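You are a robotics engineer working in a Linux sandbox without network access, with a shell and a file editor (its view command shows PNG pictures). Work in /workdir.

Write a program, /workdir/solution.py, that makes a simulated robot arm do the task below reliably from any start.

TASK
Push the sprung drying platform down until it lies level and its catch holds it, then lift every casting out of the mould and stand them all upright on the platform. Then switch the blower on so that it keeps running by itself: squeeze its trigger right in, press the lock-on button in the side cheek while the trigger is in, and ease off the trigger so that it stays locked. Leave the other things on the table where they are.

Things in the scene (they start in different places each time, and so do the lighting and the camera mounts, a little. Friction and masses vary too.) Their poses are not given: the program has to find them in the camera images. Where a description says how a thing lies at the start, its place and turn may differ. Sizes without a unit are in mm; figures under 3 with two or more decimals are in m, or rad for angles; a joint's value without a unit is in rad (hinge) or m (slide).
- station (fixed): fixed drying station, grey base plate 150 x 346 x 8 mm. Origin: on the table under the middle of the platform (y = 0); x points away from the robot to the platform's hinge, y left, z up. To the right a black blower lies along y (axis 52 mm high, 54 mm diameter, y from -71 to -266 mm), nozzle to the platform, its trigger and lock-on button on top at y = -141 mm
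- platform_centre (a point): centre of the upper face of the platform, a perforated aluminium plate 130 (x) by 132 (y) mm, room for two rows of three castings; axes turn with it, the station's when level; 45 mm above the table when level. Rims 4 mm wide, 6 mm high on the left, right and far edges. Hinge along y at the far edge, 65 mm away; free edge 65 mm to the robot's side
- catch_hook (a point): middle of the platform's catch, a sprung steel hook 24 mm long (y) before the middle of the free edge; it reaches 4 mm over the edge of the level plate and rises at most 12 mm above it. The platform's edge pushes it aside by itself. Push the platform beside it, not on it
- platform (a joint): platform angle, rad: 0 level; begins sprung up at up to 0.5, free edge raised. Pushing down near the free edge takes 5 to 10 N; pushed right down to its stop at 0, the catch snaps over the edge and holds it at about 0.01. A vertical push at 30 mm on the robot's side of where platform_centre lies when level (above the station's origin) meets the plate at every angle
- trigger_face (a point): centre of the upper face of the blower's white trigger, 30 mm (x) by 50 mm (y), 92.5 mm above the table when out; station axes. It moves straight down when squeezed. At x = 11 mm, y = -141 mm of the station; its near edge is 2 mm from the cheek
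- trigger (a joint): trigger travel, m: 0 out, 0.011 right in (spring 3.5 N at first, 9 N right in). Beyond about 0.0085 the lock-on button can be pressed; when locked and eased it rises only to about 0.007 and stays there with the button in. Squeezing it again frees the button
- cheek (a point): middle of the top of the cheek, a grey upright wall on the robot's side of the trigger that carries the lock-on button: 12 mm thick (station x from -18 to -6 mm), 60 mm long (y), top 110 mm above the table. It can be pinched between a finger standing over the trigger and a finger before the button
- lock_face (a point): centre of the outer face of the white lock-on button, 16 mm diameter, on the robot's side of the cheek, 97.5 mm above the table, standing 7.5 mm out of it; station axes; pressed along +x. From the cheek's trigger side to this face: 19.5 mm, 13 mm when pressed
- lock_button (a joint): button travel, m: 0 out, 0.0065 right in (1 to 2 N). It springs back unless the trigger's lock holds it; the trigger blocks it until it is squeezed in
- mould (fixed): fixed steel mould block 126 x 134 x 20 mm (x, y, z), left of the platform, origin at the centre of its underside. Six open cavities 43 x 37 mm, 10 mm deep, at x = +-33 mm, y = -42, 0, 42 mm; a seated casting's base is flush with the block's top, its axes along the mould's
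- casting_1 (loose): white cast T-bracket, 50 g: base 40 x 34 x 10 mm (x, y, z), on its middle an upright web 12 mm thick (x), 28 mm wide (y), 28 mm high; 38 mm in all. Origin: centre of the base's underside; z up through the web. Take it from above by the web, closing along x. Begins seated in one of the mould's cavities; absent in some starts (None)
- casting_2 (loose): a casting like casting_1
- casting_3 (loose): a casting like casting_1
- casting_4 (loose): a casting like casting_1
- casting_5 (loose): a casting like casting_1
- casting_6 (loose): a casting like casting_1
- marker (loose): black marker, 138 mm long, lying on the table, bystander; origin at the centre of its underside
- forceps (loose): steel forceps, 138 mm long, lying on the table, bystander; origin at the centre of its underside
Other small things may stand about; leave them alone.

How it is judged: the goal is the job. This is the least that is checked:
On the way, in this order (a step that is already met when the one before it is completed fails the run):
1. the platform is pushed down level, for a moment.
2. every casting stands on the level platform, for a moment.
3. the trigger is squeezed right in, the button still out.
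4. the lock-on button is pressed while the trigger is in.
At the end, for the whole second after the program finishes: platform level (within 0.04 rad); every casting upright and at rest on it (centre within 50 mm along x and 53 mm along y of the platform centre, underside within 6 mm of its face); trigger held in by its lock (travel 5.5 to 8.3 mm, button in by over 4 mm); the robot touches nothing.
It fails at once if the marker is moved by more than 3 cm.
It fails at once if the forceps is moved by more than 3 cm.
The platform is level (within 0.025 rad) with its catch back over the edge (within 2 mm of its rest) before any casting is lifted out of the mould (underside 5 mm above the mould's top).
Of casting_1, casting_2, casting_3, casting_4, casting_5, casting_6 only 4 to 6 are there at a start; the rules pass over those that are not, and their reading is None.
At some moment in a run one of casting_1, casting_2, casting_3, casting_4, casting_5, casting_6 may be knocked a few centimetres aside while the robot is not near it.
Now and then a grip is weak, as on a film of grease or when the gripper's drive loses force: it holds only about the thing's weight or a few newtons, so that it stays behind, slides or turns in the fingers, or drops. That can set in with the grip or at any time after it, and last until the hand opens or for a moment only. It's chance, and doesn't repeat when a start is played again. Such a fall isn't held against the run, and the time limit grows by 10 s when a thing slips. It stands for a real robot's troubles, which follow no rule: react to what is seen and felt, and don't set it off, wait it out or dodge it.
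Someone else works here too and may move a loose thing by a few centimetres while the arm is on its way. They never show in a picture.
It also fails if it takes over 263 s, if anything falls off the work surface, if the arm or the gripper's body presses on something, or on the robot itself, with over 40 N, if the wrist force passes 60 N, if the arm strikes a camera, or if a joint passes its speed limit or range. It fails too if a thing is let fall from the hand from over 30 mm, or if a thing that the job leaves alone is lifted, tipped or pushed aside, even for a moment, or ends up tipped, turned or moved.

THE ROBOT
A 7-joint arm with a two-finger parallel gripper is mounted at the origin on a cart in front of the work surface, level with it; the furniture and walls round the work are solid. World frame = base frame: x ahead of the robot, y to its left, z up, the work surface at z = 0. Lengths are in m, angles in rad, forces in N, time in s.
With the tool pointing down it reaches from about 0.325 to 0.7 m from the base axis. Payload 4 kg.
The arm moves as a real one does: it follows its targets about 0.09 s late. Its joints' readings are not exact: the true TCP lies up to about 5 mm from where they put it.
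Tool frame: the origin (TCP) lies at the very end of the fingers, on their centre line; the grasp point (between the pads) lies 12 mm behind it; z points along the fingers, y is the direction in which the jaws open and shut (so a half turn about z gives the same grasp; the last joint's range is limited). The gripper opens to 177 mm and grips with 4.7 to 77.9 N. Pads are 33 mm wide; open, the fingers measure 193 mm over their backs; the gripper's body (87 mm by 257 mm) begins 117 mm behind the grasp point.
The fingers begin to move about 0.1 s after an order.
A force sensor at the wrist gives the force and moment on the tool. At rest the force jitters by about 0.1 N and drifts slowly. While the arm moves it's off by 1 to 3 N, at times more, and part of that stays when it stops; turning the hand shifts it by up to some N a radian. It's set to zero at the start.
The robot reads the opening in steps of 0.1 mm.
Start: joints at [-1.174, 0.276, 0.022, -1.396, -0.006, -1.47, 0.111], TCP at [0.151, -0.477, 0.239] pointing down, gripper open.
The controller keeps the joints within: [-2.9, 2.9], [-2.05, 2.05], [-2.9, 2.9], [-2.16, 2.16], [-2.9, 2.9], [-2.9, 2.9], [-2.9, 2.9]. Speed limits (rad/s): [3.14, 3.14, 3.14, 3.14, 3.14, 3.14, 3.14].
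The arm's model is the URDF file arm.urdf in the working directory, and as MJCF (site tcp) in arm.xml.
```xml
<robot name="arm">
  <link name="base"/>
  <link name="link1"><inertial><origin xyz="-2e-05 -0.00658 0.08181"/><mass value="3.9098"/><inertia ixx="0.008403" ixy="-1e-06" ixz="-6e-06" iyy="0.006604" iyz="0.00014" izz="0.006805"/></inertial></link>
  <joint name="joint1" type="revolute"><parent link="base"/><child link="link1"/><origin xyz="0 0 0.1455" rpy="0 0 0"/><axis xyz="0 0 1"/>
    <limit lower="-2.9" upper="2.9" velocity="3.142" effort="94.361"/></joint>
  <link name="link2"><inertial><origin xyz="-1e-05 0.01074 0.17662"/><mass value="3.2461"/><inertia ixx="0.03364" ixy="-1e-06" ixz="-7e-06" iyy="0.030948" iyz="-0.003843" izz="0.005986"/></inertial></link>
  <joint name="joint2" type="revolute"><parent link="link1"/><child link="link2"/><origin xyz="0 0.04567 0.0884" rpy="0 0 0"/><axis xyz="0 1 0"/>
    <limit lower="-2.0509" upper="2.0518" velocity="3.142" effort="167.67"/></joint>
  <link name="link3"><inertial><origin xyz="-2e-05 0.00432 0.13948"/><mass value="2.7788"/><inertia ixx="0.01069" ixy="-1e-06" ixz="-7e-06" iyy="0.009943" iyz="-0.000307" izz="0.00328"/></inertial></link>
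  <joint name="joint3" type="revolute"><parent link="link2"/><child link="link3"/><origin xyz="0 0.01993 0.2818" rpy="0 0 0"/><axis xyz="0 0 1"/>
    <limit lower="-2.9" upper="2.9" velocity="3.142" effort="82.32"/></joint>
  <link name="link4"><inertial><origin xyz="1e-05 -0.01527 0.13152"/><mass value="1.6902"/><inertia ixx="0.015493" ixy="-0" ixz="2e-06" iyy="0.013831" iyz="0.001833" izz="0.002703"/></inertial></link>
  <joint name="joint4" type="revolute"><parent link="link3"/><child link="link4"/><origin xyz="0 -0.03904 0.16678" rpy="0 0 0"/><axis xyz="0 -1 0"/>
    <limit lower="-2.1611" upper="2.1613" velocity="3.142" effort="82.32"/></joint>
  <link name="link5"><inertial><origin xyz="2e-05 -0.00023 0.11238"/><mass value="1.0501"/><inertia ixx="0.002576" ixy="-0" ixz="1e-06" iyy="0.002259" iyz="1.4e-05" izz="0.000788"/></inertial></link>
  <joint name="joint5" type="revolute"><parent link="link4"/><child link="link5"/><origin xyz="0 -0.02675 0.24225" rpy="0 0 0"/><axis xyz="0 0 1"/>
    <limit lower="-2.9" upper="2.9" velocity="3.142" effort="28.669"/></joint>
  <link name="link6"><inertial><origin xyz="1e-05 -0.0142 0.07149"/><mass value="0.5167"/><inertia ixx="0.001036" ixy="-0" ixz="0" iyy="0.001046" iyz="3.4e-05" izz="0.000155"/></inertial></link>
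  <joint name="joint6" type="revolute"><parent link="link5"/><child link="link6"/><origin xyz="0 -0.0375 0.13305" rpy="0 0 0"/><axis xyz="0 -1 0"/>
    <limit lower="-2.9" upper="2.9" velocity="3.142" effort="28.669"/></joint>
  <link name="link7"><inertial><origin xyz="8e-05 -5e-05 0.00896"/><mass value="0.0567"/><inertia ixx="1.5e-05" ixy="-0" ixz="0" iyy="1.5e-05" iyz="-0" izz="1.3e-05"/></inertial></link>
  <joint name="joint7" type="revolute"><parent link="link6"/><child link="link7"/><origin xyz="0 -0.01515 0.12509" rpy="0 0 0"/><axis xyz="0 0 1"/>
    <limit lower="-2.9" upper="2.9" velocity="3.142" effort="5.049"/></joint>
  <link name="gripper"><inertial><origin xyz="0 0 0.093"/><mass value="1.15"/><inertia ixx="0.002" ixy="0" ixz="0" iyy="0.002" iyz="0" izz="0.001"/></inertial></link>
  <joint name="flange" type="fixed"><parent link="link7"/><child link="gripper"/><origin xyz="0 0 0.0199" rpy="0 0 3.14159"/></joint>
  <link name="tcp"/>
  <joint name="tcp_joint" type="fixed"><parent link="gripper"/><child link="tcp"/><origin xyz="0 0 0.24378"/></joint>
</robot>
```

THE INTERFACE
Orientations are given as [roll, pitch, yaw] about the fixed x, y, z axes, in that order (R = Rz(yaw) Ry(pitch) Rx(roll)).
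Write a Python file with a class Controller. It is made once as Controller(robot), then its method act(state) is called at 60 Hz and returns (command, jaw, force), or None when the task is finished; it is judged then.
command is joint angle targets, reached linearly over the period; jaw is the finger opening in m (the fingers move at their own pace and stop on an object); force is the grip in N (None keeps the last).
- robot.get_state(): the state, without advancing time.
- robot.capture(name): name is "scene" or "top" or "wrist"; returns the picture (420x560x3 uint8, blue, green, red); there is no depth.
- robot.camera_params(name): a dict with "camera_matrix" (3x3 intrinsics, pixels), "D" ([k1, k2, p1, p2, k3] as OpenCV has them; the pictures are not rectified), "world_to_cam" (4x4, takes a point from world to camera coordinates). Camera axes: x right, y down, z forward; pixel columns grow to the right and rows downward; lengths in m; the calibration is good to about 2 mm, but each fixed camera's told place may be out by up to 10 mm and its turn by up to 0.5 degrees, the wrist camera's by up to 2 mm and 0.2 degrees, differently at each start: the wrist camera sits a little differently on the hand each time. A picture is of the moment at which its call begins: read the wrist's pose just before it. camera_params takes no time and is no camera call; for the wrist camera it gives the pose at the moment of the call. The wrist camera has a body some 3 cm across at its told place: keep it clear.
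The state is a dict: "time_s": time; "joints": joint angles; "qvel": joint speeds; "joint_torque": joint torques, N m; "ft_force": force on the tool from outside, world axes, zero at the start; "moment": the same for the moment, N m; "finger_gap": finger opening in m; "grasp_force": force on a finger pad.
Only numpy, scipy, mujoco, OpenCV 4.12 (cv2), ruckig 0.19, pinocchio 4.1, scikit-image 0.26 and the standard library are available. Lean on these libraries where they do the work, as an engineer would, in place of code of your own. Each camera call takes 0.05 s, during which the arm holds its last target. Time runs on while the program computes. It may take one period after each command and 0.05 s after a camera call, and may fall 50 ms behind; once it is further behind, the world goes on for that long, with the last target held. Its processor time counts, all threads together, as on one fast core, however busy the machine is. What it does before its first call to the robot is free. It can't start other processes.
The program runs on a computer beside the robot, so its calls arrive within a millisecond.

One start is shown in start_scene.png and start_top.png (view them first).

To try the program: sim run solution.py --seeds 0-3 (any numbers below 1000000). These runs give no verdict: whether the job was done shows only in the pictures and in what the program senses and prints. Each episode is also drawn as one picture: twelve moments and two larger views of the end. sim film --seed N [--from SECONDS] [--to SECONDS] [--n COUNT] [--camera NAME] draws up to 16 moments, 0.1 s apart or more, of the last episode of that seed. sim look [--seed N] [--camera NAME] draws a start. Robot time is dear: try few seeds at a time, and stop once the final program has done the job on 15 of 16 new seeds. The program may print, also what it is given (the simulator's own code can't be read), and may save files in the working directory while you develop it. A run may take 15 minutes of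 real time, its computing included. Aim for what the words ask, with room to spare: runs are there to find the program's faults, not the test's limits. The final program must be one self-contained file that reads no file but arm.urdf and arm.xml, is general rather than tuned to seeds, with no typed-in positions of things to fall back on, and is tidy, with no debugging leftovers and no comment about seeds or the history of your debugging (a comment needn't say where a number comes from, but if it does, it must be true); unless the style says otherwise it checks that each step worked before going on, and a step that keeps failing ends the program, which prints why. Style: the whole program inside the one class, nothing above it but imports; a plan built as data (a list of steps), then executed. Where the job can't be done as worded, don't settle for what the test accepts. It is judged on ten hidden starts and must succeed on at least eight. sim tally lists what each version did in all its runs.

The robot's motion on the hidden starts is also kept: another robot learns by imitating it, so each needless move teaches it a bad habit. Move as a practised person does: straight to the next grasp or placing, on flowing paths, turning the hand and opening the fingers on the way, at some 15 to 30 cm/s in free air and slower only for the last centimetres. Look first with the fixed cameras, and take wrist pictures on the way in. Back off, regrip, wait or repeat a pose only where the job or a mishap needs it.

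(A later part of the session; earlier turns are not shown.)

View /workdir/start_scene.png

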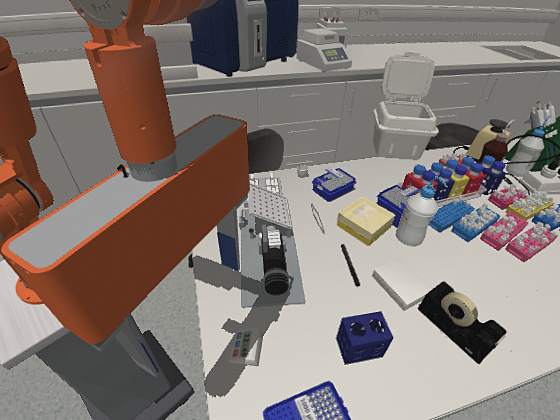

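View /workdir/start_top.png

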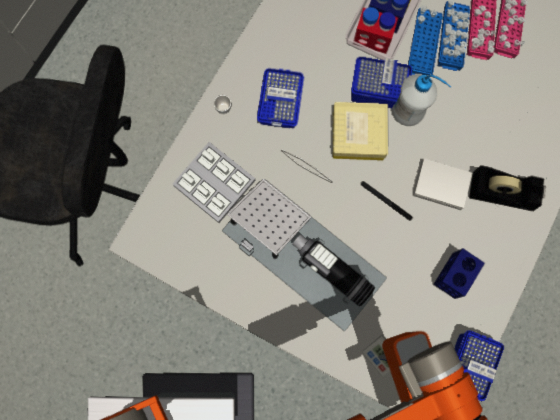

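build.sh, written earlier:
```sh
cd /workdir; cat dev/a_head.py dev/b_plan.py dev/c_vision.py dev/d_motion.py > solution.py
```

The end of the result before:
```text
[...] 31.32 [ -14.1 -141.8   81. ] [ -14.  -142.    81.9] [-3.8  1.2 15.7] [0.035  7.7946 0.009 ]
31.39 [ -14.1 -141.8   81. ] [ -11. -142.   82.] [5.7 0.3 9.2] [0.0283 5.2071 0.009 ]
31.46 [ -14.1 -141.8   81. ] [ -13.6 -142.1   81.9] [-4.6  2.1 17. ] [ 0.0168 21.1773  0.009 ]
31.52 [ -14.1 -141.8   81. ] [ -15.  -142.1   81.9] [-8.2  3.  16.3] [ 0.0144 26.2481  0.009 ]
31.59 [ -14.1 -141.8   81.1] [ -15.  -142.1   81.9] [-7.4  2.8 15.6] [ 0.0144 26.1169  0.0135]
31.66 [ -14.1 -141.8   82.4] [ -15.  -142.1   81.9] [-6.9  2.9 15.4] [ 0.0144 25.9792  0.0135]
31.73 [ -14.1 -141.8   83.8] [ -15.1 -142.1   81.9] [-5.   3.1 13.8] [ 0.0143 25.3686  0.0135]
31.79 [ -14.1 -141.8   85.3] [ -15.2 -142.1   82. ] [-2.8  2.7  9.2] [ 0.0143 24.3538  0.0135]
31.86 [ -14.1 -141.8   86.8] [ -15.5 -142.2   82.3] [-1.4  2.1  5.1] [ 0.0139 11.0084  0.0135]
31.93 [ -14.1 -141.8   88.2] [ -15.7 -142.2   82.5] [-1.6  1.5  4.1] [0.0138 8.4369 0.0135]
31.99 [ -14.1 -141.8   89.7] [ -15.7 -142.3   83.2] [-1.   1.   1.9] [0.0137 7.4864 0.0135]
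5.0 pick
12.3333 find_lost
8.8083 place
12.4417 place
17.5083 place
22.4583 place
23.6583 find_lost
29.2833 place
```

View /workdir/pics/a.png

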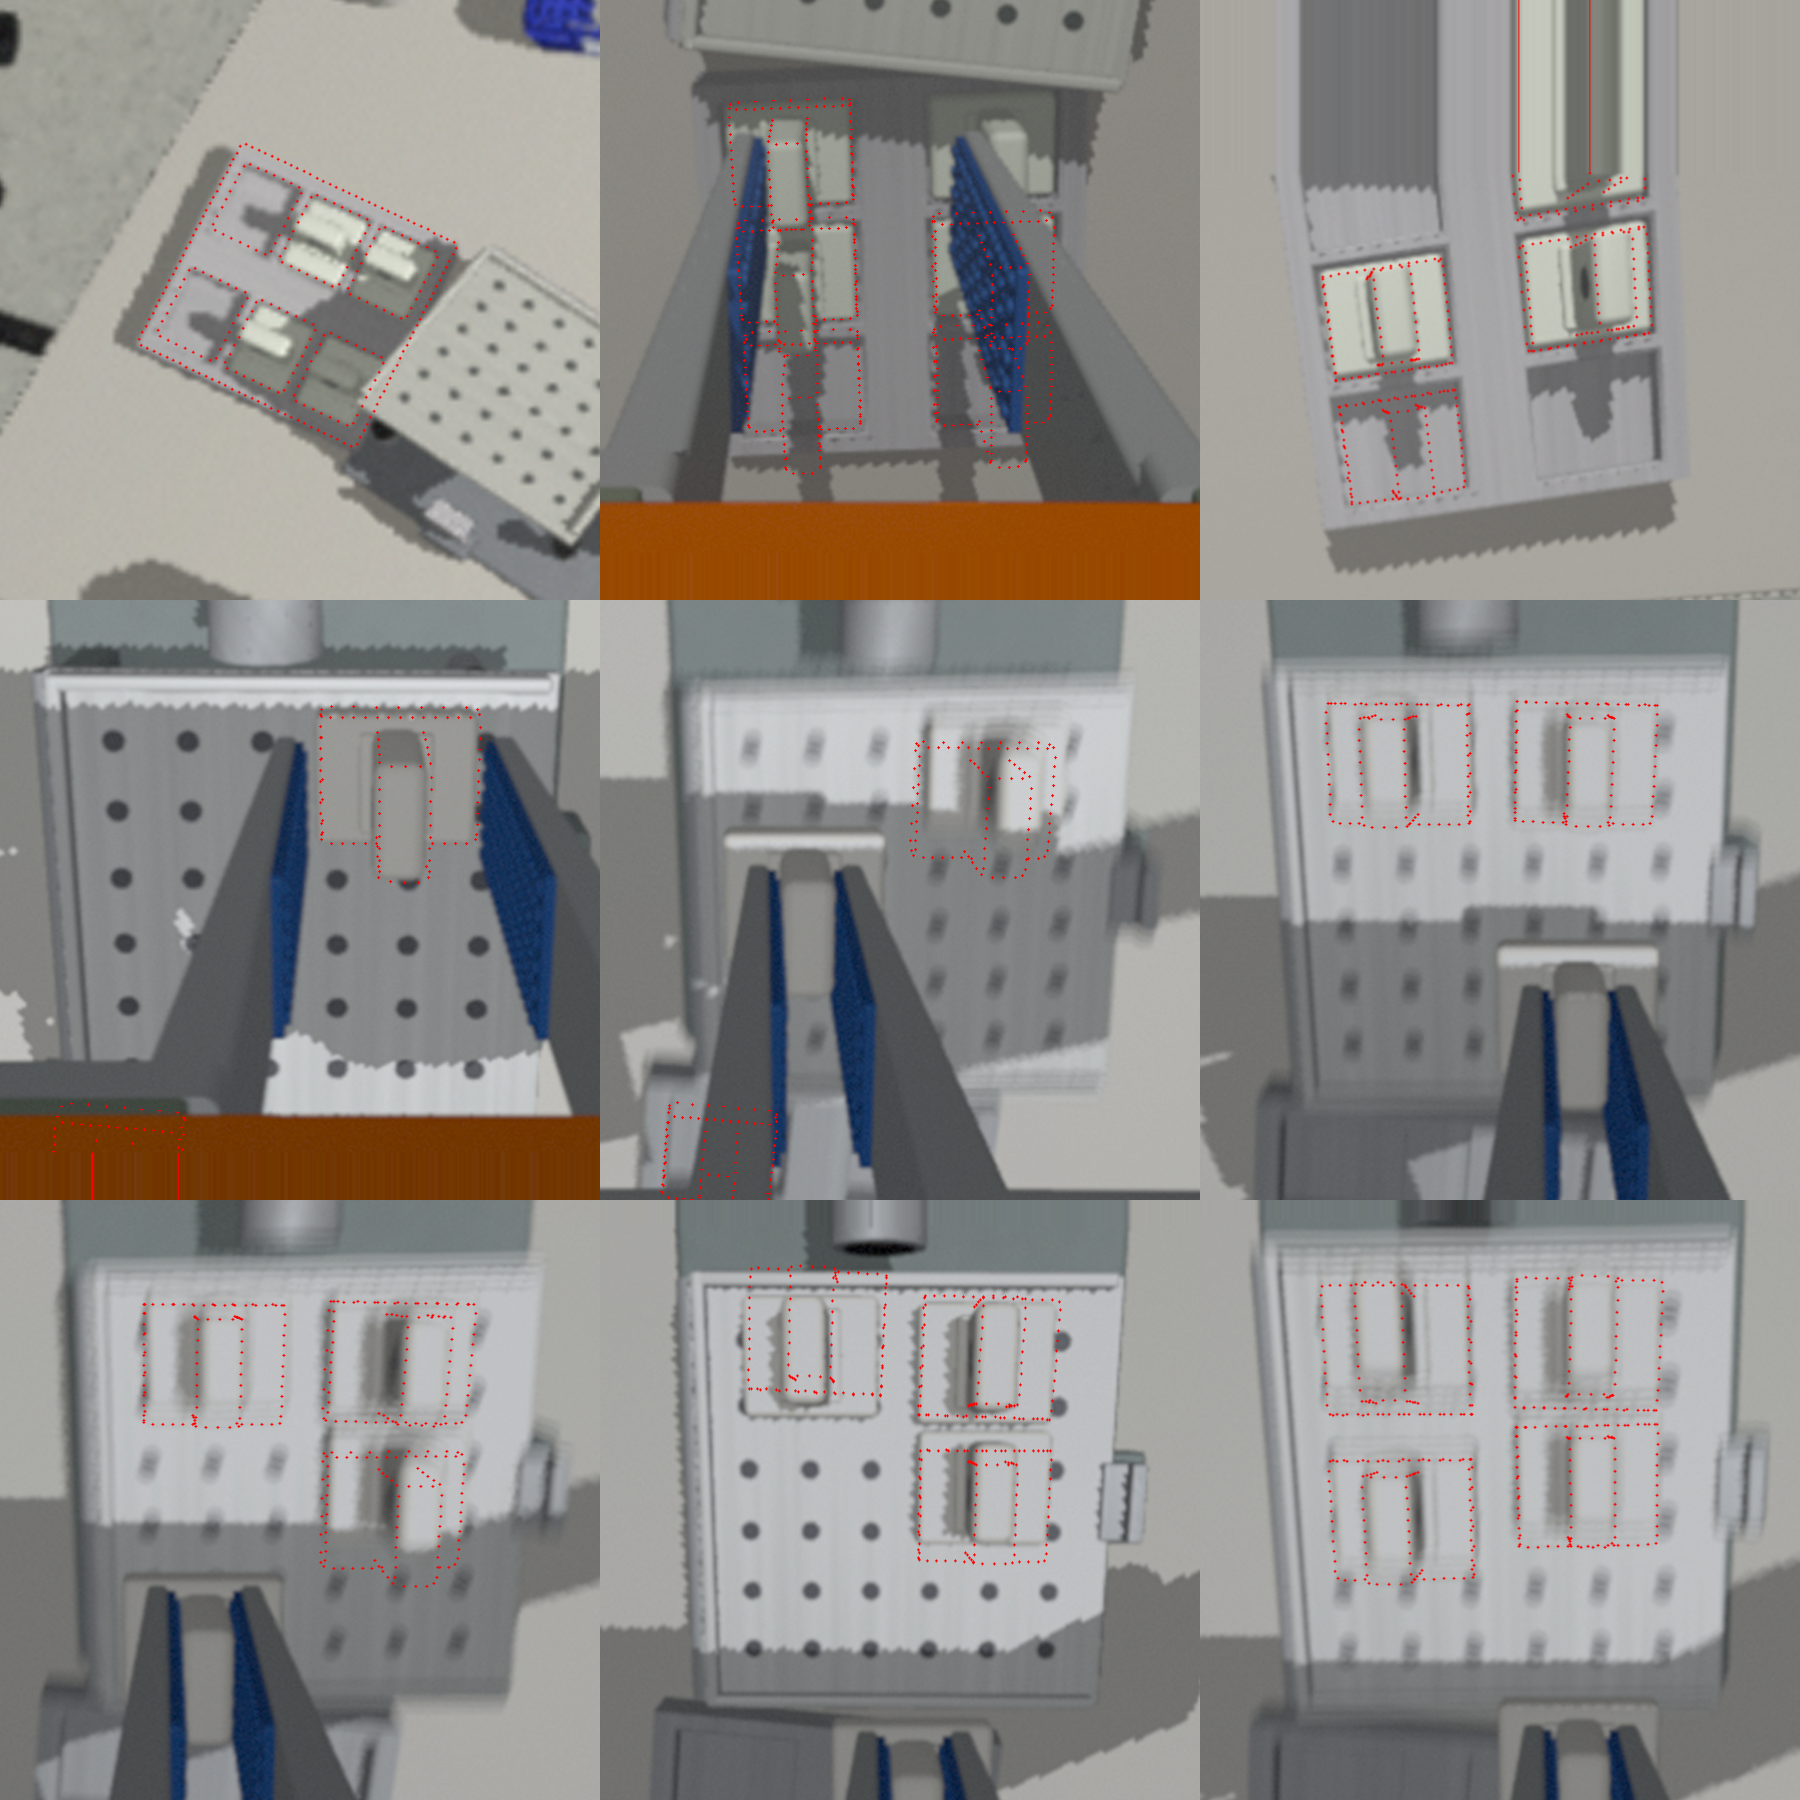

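```bash
cd /workdir; sim run dev/p0.py --seeds 100-139 >/dev/null; python - <<'E'
def rep(s,a,b):
    assert s.count(a)==1,(s.count(a),a); return s.replace(a,b)
def cut(s,a,b,new):
    i=s.index(a);j=s.index(b,i);return s[:i]+new+s[j:]
p='dev/c_vision.py';s=open(p).read()
s=cut(s,"    def unexplained","    def button_shows",'''    def unexplained(self, view, casting):
        """A copy of the view that plays down edges unlikely to be a lost casting's: those of
        known things, the grain of the brushed metal (along y), and those of other colours."""
        def pixels(pose, points):
            return self.project(view, self.apply(pose, points)).round().astype(np.int32)

        known = self.silhouette(view, self.others(casting), 0)
        rims = np.vstack([self.rectangle(0, 0, self.DECK_Z + z, 0.130 - inset, 0.132 - inset)
                          for z, inset in ((-0.003, 0), (0.006, 0), (0.006, 0.008), (0, 0.008))])
        foot = self.rectangle(0, 0, 0, 0.126, 0.134)
        for pose, edges in ((self.station, rims), (self.mould, np.r_[self.mould_edges, foot])):
            ends = edges[:, None, :3] + edges[:, None, 3:6] * [[-0.003], [0.003]]
            cv2.polylines(known, list(pixels(pose, ends)), False, 1, 4)
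        weight = 1 - 0.5 * known
        for pose, z in ((self.station, self.DECK_Z), (self.mould, self.MOULD_Z)):
            corners = pixels(pose, self.grid((-0.064, 0.064), (-0.066, 0.066), [z]))
            face = cv2.fillConvexPoly(0 * known, cv2.convexHull(corners), 1)
            angle = 2 * np.arctan2(*(corners[1] - corners[0])[::-1])
            grain = (face > 0) & (view.sharp @ (np.cos(angle), np.sin(angle))
                                  < -0.8 * np.linalg.norm(view.sharp, axis=2))
            weight[grain] *= np.minimum(1, view.energy[grain] / 0.02 ** 2)
        colour = cv2.erode(cv2.medianBlur(self.casting_colour(view, casting), 5), np.ones((5, 5)))
        beside = cv2.dilate(colour, np.ones((13, 13)))
        weight = np.where(beside > 0.75, 1, weight * np.clip(0.5 + 3 * beside, 0, 1))
        sharp = view.sharp * weight[..., None].astype(np.float32)
        return SimpleNamespace(**{**vars(view), "colour": colour, "sharp": sharp,
                                  "soft": cv2.GaussianBlur(sharp, (0, 0), 1.5)})

    def likely_places(self, views, casting):
        """Places near a lost casting, best first, where all views show its colour and edges."""
        centre = casting.pose[:2, 3]
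        points = self.sweep(0.16, 0.004)[:, :3]
        points[:, 2] = self.sample(self.relief(casting), 1000 * points[None, :, :2] + 200)[0]
        points += (*centre, 0.018)
        promise = np.ones(len(points))
        for view in views:
            both = (cv2.GaussianBlur(view.colour, (0, 0), 12)
                    * cv2.GaussianBlur(np.linalg.norm(view.soft, axis=2), (0, 0), 16))
            promise *= self.sample(both, self.project(view, points)[None])[0]
        while True:
            place = points[promise.argmax(), :2]
            promise[np.linalg.norm(points[:, :2] - place, axis=1) < 0.025] = 0
            yield place

    def search(self, views, casting, attitudes, places, reach):
        """Try a lost casting in each attitude, resting within reach of each place, and refine
        the best tries."""
        centre, heights, shifts = casting.pose[:2, 3], self.relief(casting), self.sweep(reach, 0.003)
        skin = np.r_[self.grid(np.linspace(-0.02, 0.02, 3), np.linspace(-0.017, 0.017, 5), [0]),
                     self.grid(*self.BASE.T)[1::2], self.grid(*self.WEB.T)[1::2]]
        trials = []
        for attitude, place in itertools.product(attitudes, places):
            pose = self.frame(*place, 0.04) @ attitude @ self.frame(z=-0.015)
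            points = self.apply(pose, skin)
            cells = 1000 * ((points[:, :2] - centre).ravel() + np.tile(shifts[:, :2], len(skin))) + 200
            ground = self.sample(heights, cells.reshape(len(shifts), -1, 2))
            shifts[:, 2] = (ground - points[:, 2]).max(1)
            trials.append(self.best_shift(views, self.casting_edges[::2], pose, shifts, 12,
                                          own=(self.BASE, self.WEB), soft=True))
        standing = attitudes is self.standing
        play = (0.004, 0.004, 0, 0, 0, 0.12) if standing else (0.004, 0.004, 0.005, 0.17, 0.17, 0.17)
        for keep in ((12, 3) if standing else (80, 20, 8, 4)):
            trials = sorted(trials, key=lambda t: (self.taken(t.pose, casting), -t.score))[:keep]
            trials = [self.fit_casting(views, casting, t.pose, play, 4, 24) for t in trials]
        return self.ranked(trials)[0]

    def find_standing(self, view, casting):
        """Look for a lost casting in the cavities, then upright anywhere near its last place."""
        self.count_cavities(view)
        if casting.lost:
            places = casting.pose[:2, 3] + self.grid((-0.045, 0.045), (-0.045, 0.045))
            fit = self.search([self.unexplained(view, casting)], casting, self.standing, places, 0.0435)
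            if fit.score > self.SURE:
                casting.pose, casting.lost = fit.pose, False

    def find_fallen(self, views, casting):
        """Look for a lost casting in any attitude, in pictures from two sides."""
        weighted, fits = [self.unexplained(view, casting) for view in views], []
        for place in itertools.islice(self.likely_places(weighted, casting), 5):
            fits = self.ranked(fits + [self.search(weighted, casting, self.tumbled, [place], 0.018)])
            if fits[0].score > self.FOUND:
                break
        if fits[0].score > self.SEEN:
            play = (0.002, 0.002, 0.002, 0.06, 0.06, 0.06)
            casting.pose, casting.lost = self.fit_casting(views, casting, fits[0].pose, play, 4).pose, False

''')
s=cut(s,"    def reseat(","            corners = self.apply(pose, self.grid(*box.T))\n            cells",'''    def count_cavities(self, view):
        """A casting in a cavity thought empty is a lost one, or one the top camera missed."""
        for x, y in self.CAVITIES:
            seat = self.mould @ self.frame(x, y, self.SEAT_Z)
            if self.taken(seat, None):
                continue
            fit = self.fit_casting([view], None, seat, (0.0025, 0.0025, 0, 0, 0, 0.04), 2, 20)
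            if fit.score > self.SURE:
                lost = [c for c in self.castings if c.lost]
                if lost:
                    lost[0].pose, lost[0].seated, lost[0].lost = seat, True, False
                elif len(self.castings) < len(self.CAVITIES):
                    self.castings.append(SimpleNamespace(pose=seat, seated=True, lost=False, certain=True))

    def relief(self, casting):
        """Height of all else in 1 mm cells, 0.2 m each way round a casting's last place."""
        centre = casting.pose[:2, 3]
        heights = np.full((400, 400), self.station[2, 3], np.float32)
        solids = self.fixtures() + self.solids_of(self.others(casting))
        for pose, box in sorted(solids, key=lambda solid: self.apply(*solid)[1, 2]):
''')
s=cut(s,"            if fit.score > self.SURE:\n                self.tints","    def silhouette",'''            if fit.score > self.SURE:
                casting.certain = True
                self.tints.append(view.tint[self.silhouette(view, [fit], -0.002) > 0][::5])
            moved = np.linalg.norm(fit.pose[:3, 3] - casting.pose[:3, 3])
            if not casting.certain and fit.score < self.FOUND:
                self.castings = [c for c in self.castings if c is not casting]
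            elif fit.score < self.SEEN:
                casting.lost, casting.seated = True, False
            elif not casting.seated and (casting is closely or (moved > 0.004 and fit.score > self.FOUND)):
                casting.pose = fit.pose

''')
s=cut(s,"    def filled_cavities","    def correct_mould",'''    def seated_castings(self, view):
        """The castings in the top picture. Most cavities are filled, so one that looks just like
        their median certainly is; where shadows spoil that, the wrist camera has the last word."""
        floor = self.grid(np.linspace(-0.015, 0.015, 16), np.linspace(-0.013, 0.013, 14), [self.MOULD_Z])
        areas = [floor + (x, y, 0) for x, y in self.CAVITIES] + [floor * (0.5, 4, 1)]
        pixels = self.project(view, self.apply(self.mould, areas))
        patches = self.sample(view.grey, pixels[:-1])
        patches -= patches.mean(1, keepdims=True)
        usual = np.median(patches, 0)
        likeness = 2 * patches @ usual / ((patches ** 2).sum(1) + usual @ usual)
        *tints, steel = self.sample(view.tint, pixels)
        foreign = np.median(cKDTree(steel).query(tints)[0], axis=1)
        self.dbg = likeness, foreign
        foreign = np.minimum(1, foreign / np.median(foreign))
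        return [SimpleNamespace(pose=self.mould @ self.frame(x, y, self.SEAT_Z), seated=True,
                                lost=False, certain=like > 0.9 and tint > 0.6)
                for (x, y), like, tint in zip(self.CAVITIES, likeness, foreign) if like > 0.85 or tint > 0.5]

''')
open(p,'w').write(s)

p='dev/a_head.py';s=open(p).read()
s=cut(s,"        yaws = np.radians","\n        self.state =",'''        self.standing = [self.frame(yaw=yaw) for yaw in np.radians(np.arange(0, 180, 10))]
        scattered = (self.frame(0, 0, 0, *angles) for angles in Rotation.random(1600, 0).as_euler("ZYX"))
        self.tumbled = self.standing + [pose for pose in scattered if pose[2, 2] > -0.7]
''')
open(p,'w').write(s)

p='dev/d_motion.py';s=open(p).read()
s=rep(s,"    def wait(",'''    def glance(self):
        """Take a wrist picture as soon as the hand is slow enough for it to be sharp."""
        for _ in range(60):
            ahead = self.forward(self.state["joints"] + self.DT * self.state["qvel"])
            velocity = (ahead - self.hand())[:3, 3] / self.DT
            if np.linalg.norm(velocity * (1, 1, 0.35)) < 0.06:
                break
            yield
        return self.look("wrist")

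    def wait(''')
open(p,'w').write(s)

p='dev/b_plan.py';s=open(p).read()
s=cut(s,"        self.castings = [SimpleNamespace(pose=pose","        self.require(self.castings","        self.castings = self.seated_castings(view)\n")
s=rep(s,"""        station, tilt, holes = self.fit_platform(self.look("wrist"), self""","""        view = yield from self.glance()
        station, tilt, holes = self.fit_platform(view, self""").replace("        self.sight_platform(","        yield from self.sight_platform(")
s=cut(s,"        yield from self.move(self.backed_off(casting.pose @ grip.pose, self.TRAVEL_Z), self.FAST,\n","        if casting.seated:\n            mould",'''        tool = casting.pose @ grip.pose
        yield from self.move(self.backed_off(tool, self.TRAVEL_Z), self.FAST, 0.010)
        if casting.seated:
            self.go(self.backed_off(tool, self.TRAVEL_Z - 0.022), self.NEAR)
        view = yield from self.glance()
''')
s=rep(s,"""        self.track(view, closely=casting)
        if any""","""        self.track(view, closely=casting)
        self.count_cavities(view)
        self.require(any(c is casting for c in self.castings), "that cavity is empty")
        if any""")
s=rep(s,"""self.FAST, 0.010)
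        view = self.look("wrist")
""","""self.FAST, 0.010)
        view = yield from self.glance()
""")
s=rep(s,"""self.sight_blower(self.look("wrist"))""","self.sight_blower((yield from self.glance()))")
s=rep(s,"""0.17), self.FAST)
        view = self.look("wrist")""","""0.17), self.FAST)
        view = yield from self.glance()""")
s=cut(s,"            for order in (views","    def lock_blower",'''            if casting.lost:
                self.find_fallen(views, casting)
            self.require(not casting.lost, "a casting is nowhere to be seen")

''')
s=rep(s,"self.PINCH_GAP - 0.004, 20.0)","self.PINCH_GAP - 0.004, 38.0)").replace(" if pressed else opening","")
s=rep(s,"""            casting.lost, casting.seated = True, False
            raise self.StepFailed("the fingers""","""            casting.lost, casting.seated = True, False
            self.castings = [c for c in self.castings if c.certain or c is not casting]
            raise self.StepFailed("the fingers""")
s=rep(s,"        casting.seated = False\n        self.held","        casting.seated, casting.certain = False, True\n        self.held")
open(p,'w').write(s)
E
sed -i 's/def search(s,v,c,att,t):/def search(s,v,c,att,*t):/; s/search(v,c,att,t);/search(v,c,att,*t);/; s/len(att),t,/len(att),/' dev/rec.py; sh dev/build.sh
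cat > dev/m2.py <<'E'
from c import *
from solution import Controller
from multiprocessing import Pool
def job(f):
    C=Controller(None)
    if 'k_' in f: v=C.make_view(*load(f[6:-4])[0][0][:4])
    else: d=pickle.load(open(f,'rb'));v=C.make_view('top',*d['top'],d['state'])
    C.station,tilt,n=C.fit_platform(v,C.guess_station(v),.03,np.linspace(0,.5,6));m=C.find_mould(v);C.mould=m.pose;cs=C.seated_castings(v)
    odd=n<34 or m.score<.35 or not all(c.certain for c in cs) or len(cs)<4
    return odd,(f,n,round(m.score,2),C.local(C.station,m.pose[:3,3])[:2].round(3),C.dbg[0].round(2),(C.dbg[1]*100).round(1)),draw(C,v,[(C.rectangle(0,0,.01,.04,.034),c.pose,(0,160,0) if c.certain else (0,0,255)) for c in cs],3.5,(m.pose[:3,3],(360,360)))
R=Pool(4).map(job,sorted(glob.glob('dev/s_*')+glob.glob('dev/k_0*')+glob.glob('dev/start[0-3].*')))
print(len(R),np.sort([np.median(r[1][5]) for r in R]).round(1));R=[r for r in R if r[0]]
for r in R: print(*r[1])
tile([r[2] for r in R],5)
E
OMP_NUM_THREADS=1 python dev/m2.py
cat > dev/m8.py <<'E'
from c import *
from p3 import *
from multiprocessing import Pool
def job(a):
    t,i=a
    C=Rec(None);C.state={'time_s':0};sh,L=load(t);mv=lambda s:Rec.__base__.make_view(C,*s[:4])
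    for s in sh[3:i]+[sh[i]]:
        d=pickle.loads(pickle.dumps(s[5]));C.__dict__.update(d);C.held=None
        for c in C.castings:c.certain=True
        C.track(mv(s))
    c=[c for c in C.castings if c.lost][0];vs=[mv(sh[i]),mv(sh[i+1])];c2=SimpleNamespace(**vars(c));t0=time.time();C.find_fallen(vs,c);print(t,i,c.lost,time.time()-t0);C.find_fallen(vs,c2);sys.stdout.flush()
    return [draw(C,v,[(C.casting_edges,c.pose,(0,0,255),[C.BASE,C.WEB])],4,(c.pose[:3,3],(400,400))) for v in vs]
tile(sum(Pool(4).map(job,[('dropA',-2),('dropA',-10),('dropB',-2),('dropB',7)]),[]),4,'pics/b.png')
E
OMP_NUM_THREADS=1 python dev/m8.py
```

View /workdir/pics/a.png

View /workdir/pics/b.png

```text
61 [ 0.2  0.2  0.8  1.   1.2  1.5  1.9  2.   2.   2.2  2.4  2.4  2.5  2.6  2.6  2.6  2.7  2.9  3.2  3.3  3.3  3.6  3.6  3.8  4.2  4.2  4.6  4.8  4.8
  4.8  4.9  5.2  5.4  5.6  6.2  6.2  6.4  6.4  6.4  6.6  7.6  7.6  7.8  7.9  8.   8.2  8.4  8.4  9.   9.   9.1  9.3  9.4  9.5  9.9 10.  10.2 10.9
 11.  11.6 14.1]
dev/k_050835d2.pkl 36 0.49 [0.015 0.155] [ 0.95  0.04  0.97  0.86  0.86 -0.16] [14.1  0.  14.3 14.3 14.1  0. ]
dev/k_055e7570.pkl 36 0.4 [-0.01   0.142] [0.36 0.71 0.59 0.77 0.86 0.88] [10.5 10.3 10.2  9.7  0.   0. ]
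dev/k_05e46cae.pkl 36 0.5 [0.    0.143] [0.89 0.97 0.01 0.99 0.94 0.96] [10.4 10.8  0.  11.2 11.1 11.2]
dev/s_05a871b6.pkl 36 0.38 [0.011 0.146] [0.81 0.98 0.99 0.99 0.99 0.99] [5.7 4.7 4.7 4.9 4.8 4.8]
dev/s_05d007d1.pkl 36 0.4 [0.048 0.147] [-0.11  0.88 -0.05  0.95  0.93  0.92] [0.  3.2 0.  3.4 3.7 3.5]
dev/s_05d0587f.pkl 36 0.44 [0.025 0.141] [-0.06  0.26  0.76  0.13  0.9   0.85] [0.  8.6 9.5 0.  9.5 9.6]
dev/s_05db5653.pkl 36 0.48 [0.034 0.152] [0.58 0.9  0.28 0.91 0.92 0.18] [5.5 4.3 0.  4.4 4.2 0. ]
dev/s_05e38769.pkl 36 0.46 [0.044 0.143] [ 0.96  0.65  0.98  0.98 -0.36  0.98] [ 9.  10.2  9.1  9.   0.   9.2]
dev/s_05eaa5f1.pkl 36 0.48 [-0.045  0.147] [0.95 0.02 0.96 0.87 0.93 0.01] [6.3 0.  6.4 6.6 6.7 0. ]
dev/s_062060e1.pkl 36 0.41 [0.001 0.146] [0.75 0.61 0.63 0.85 0.76 0.83] [3.5 2.6 0.  1.2 1.2 0. ]
dev/start0.pkl 36 0.45 [0.03  0.152] [ 0.92  0.9   0.01  0.91 -0.    0.86] [6.3 6.5 0.  6.4 0.  6.4]
  search 0.0 2 1376 0.46 [56 58 43] [-35.  95.  33. 110. -62. -70.]
dropA -2 False 2.106981039047241
  search 0.0 2 1376 0.23 [62 64 44] [ -3. 234.  19.  37.  49. 164.]
  search 0.0 2 1376 0.21 [55 56 36] [  3. 240.  15.   4.  59. 128.]
  search 0.0 2 1376 0.14 [46 38 45] [ 62.  -3.  73. 103.  68. -97.]
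  search 0.0 2 1376 0.24 [67 63 44] [ -10.  228.   22.   44.  -43. -117.]
  search 0.0 2 1376 0.14 [56 58 43] [  10.   86.   42. -177.  -68. -177.]
  search 0.0 2 1376 0.47 [56 58 43] [ -35.   95.   34. -110.   61.  110.]
dropA -10 False 2.893247127532959
  search 0.0 2 1376 0.2 [59 57 35] [  2. 240.  16.   3.  59. 126.]
  search 0.0 2 1376 0.14 [54 42 62] [ 45.   6.  58.  -7. -27.  -8.]
  search 0.0 2 1376 0.14 [55 59 33] [ 41.  44.  78. 159. -31. 100.]
  search 0.0 2 1376 0.14 [56 58 46] [  11.   86.   47. -178.  -68. -177.]
  search 0.0 2 1376 0.14 [55 59 33] [ 42.  44.  77. 159. -31. 100.]
  search 0.0 2 1376 0.28 [54 60 54] [-15.  96.  31. -84. -14.  -3.]
  search 0.0 2 1376 0.28 [54 61 54] [-14.  95.  33.  83.  13. 178.]
  search 0.0 2 1376 0.28 [54 61 54] [-15.  96.  31.  83.  13. 177.]
  search 0.0 2 1376 0.19 [68 66 59] [ -21.   98.   31.   65.  -58. -159.]
  search 0.0 2 1376 0.27 [56 59 51] [ -29.  114.   38. -158.  -63.  -26.]
dropB 7 False 13.804912567138672
  search 0.0 2 1376 0.09 [36 28 51] [-141.  -37.   34.  -64.   69.   48.]
  search 0.0 2 1376 0.09 [64 63 57] [ -62.    0.   75.   16.   78. -161.]
  search 0.0 2 1376 0.09 [69 59 68] [ -96.  -28.   26.   98.   56. -173.]
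  search 0.0 2 1376 0.18 [47 51 63] [106. -12.  52. 110.  35. -79.]
  search 0.0 2 1376 0.17 [41 48 40] [ 163.   -7.   25.  -68.  -37. -157.]
  low 0.0 #2 0.34 [27 35 40] [ -9. 150.  10.   0.   0.  -9.]
  search 0.0 2 1376 0.3 [54 61 53] [-14.  95.  32. -84. -14.  -3.]
  search 0.0 2 1376 0.29 [54 60 53] [-15.  95.  32. -84. -14.  -3.]
  search 0.0 2 1376 0.3 [54 61 53] [-14.  95.  32.  84.  14. 178.]
  search 0.0 2 1376 0.3 [54 61 53] [-14.  95.  32. -84. -14.  -3.]
  search 0.0 2 1376 0.3 [54 61 53] [-14.  95.  32. -84. -14.  -2.]
dropB -2 False 12.235466718673706
  search 0.0 2 1376 0.1 [29 35 56] [-144.  -39.   23.  -80.   21.   28.]
  search 0.0 2 1376 0.1 [68 71 81] [-104.   -6.   18.    8.  -36.  179.]
  search 0.0 2 1376 0.07 [22 17 55] [  73.  232.   37. -103.  -11.  112.]
  search 0.0 2 1376 0.18 [40 51 51] [106. -18.  52. 110.  36. -77.]
  search 0.0 2 1376 0.1 [62 71 80] [-105.   -6.   16.    9.  -36.  179.]
```

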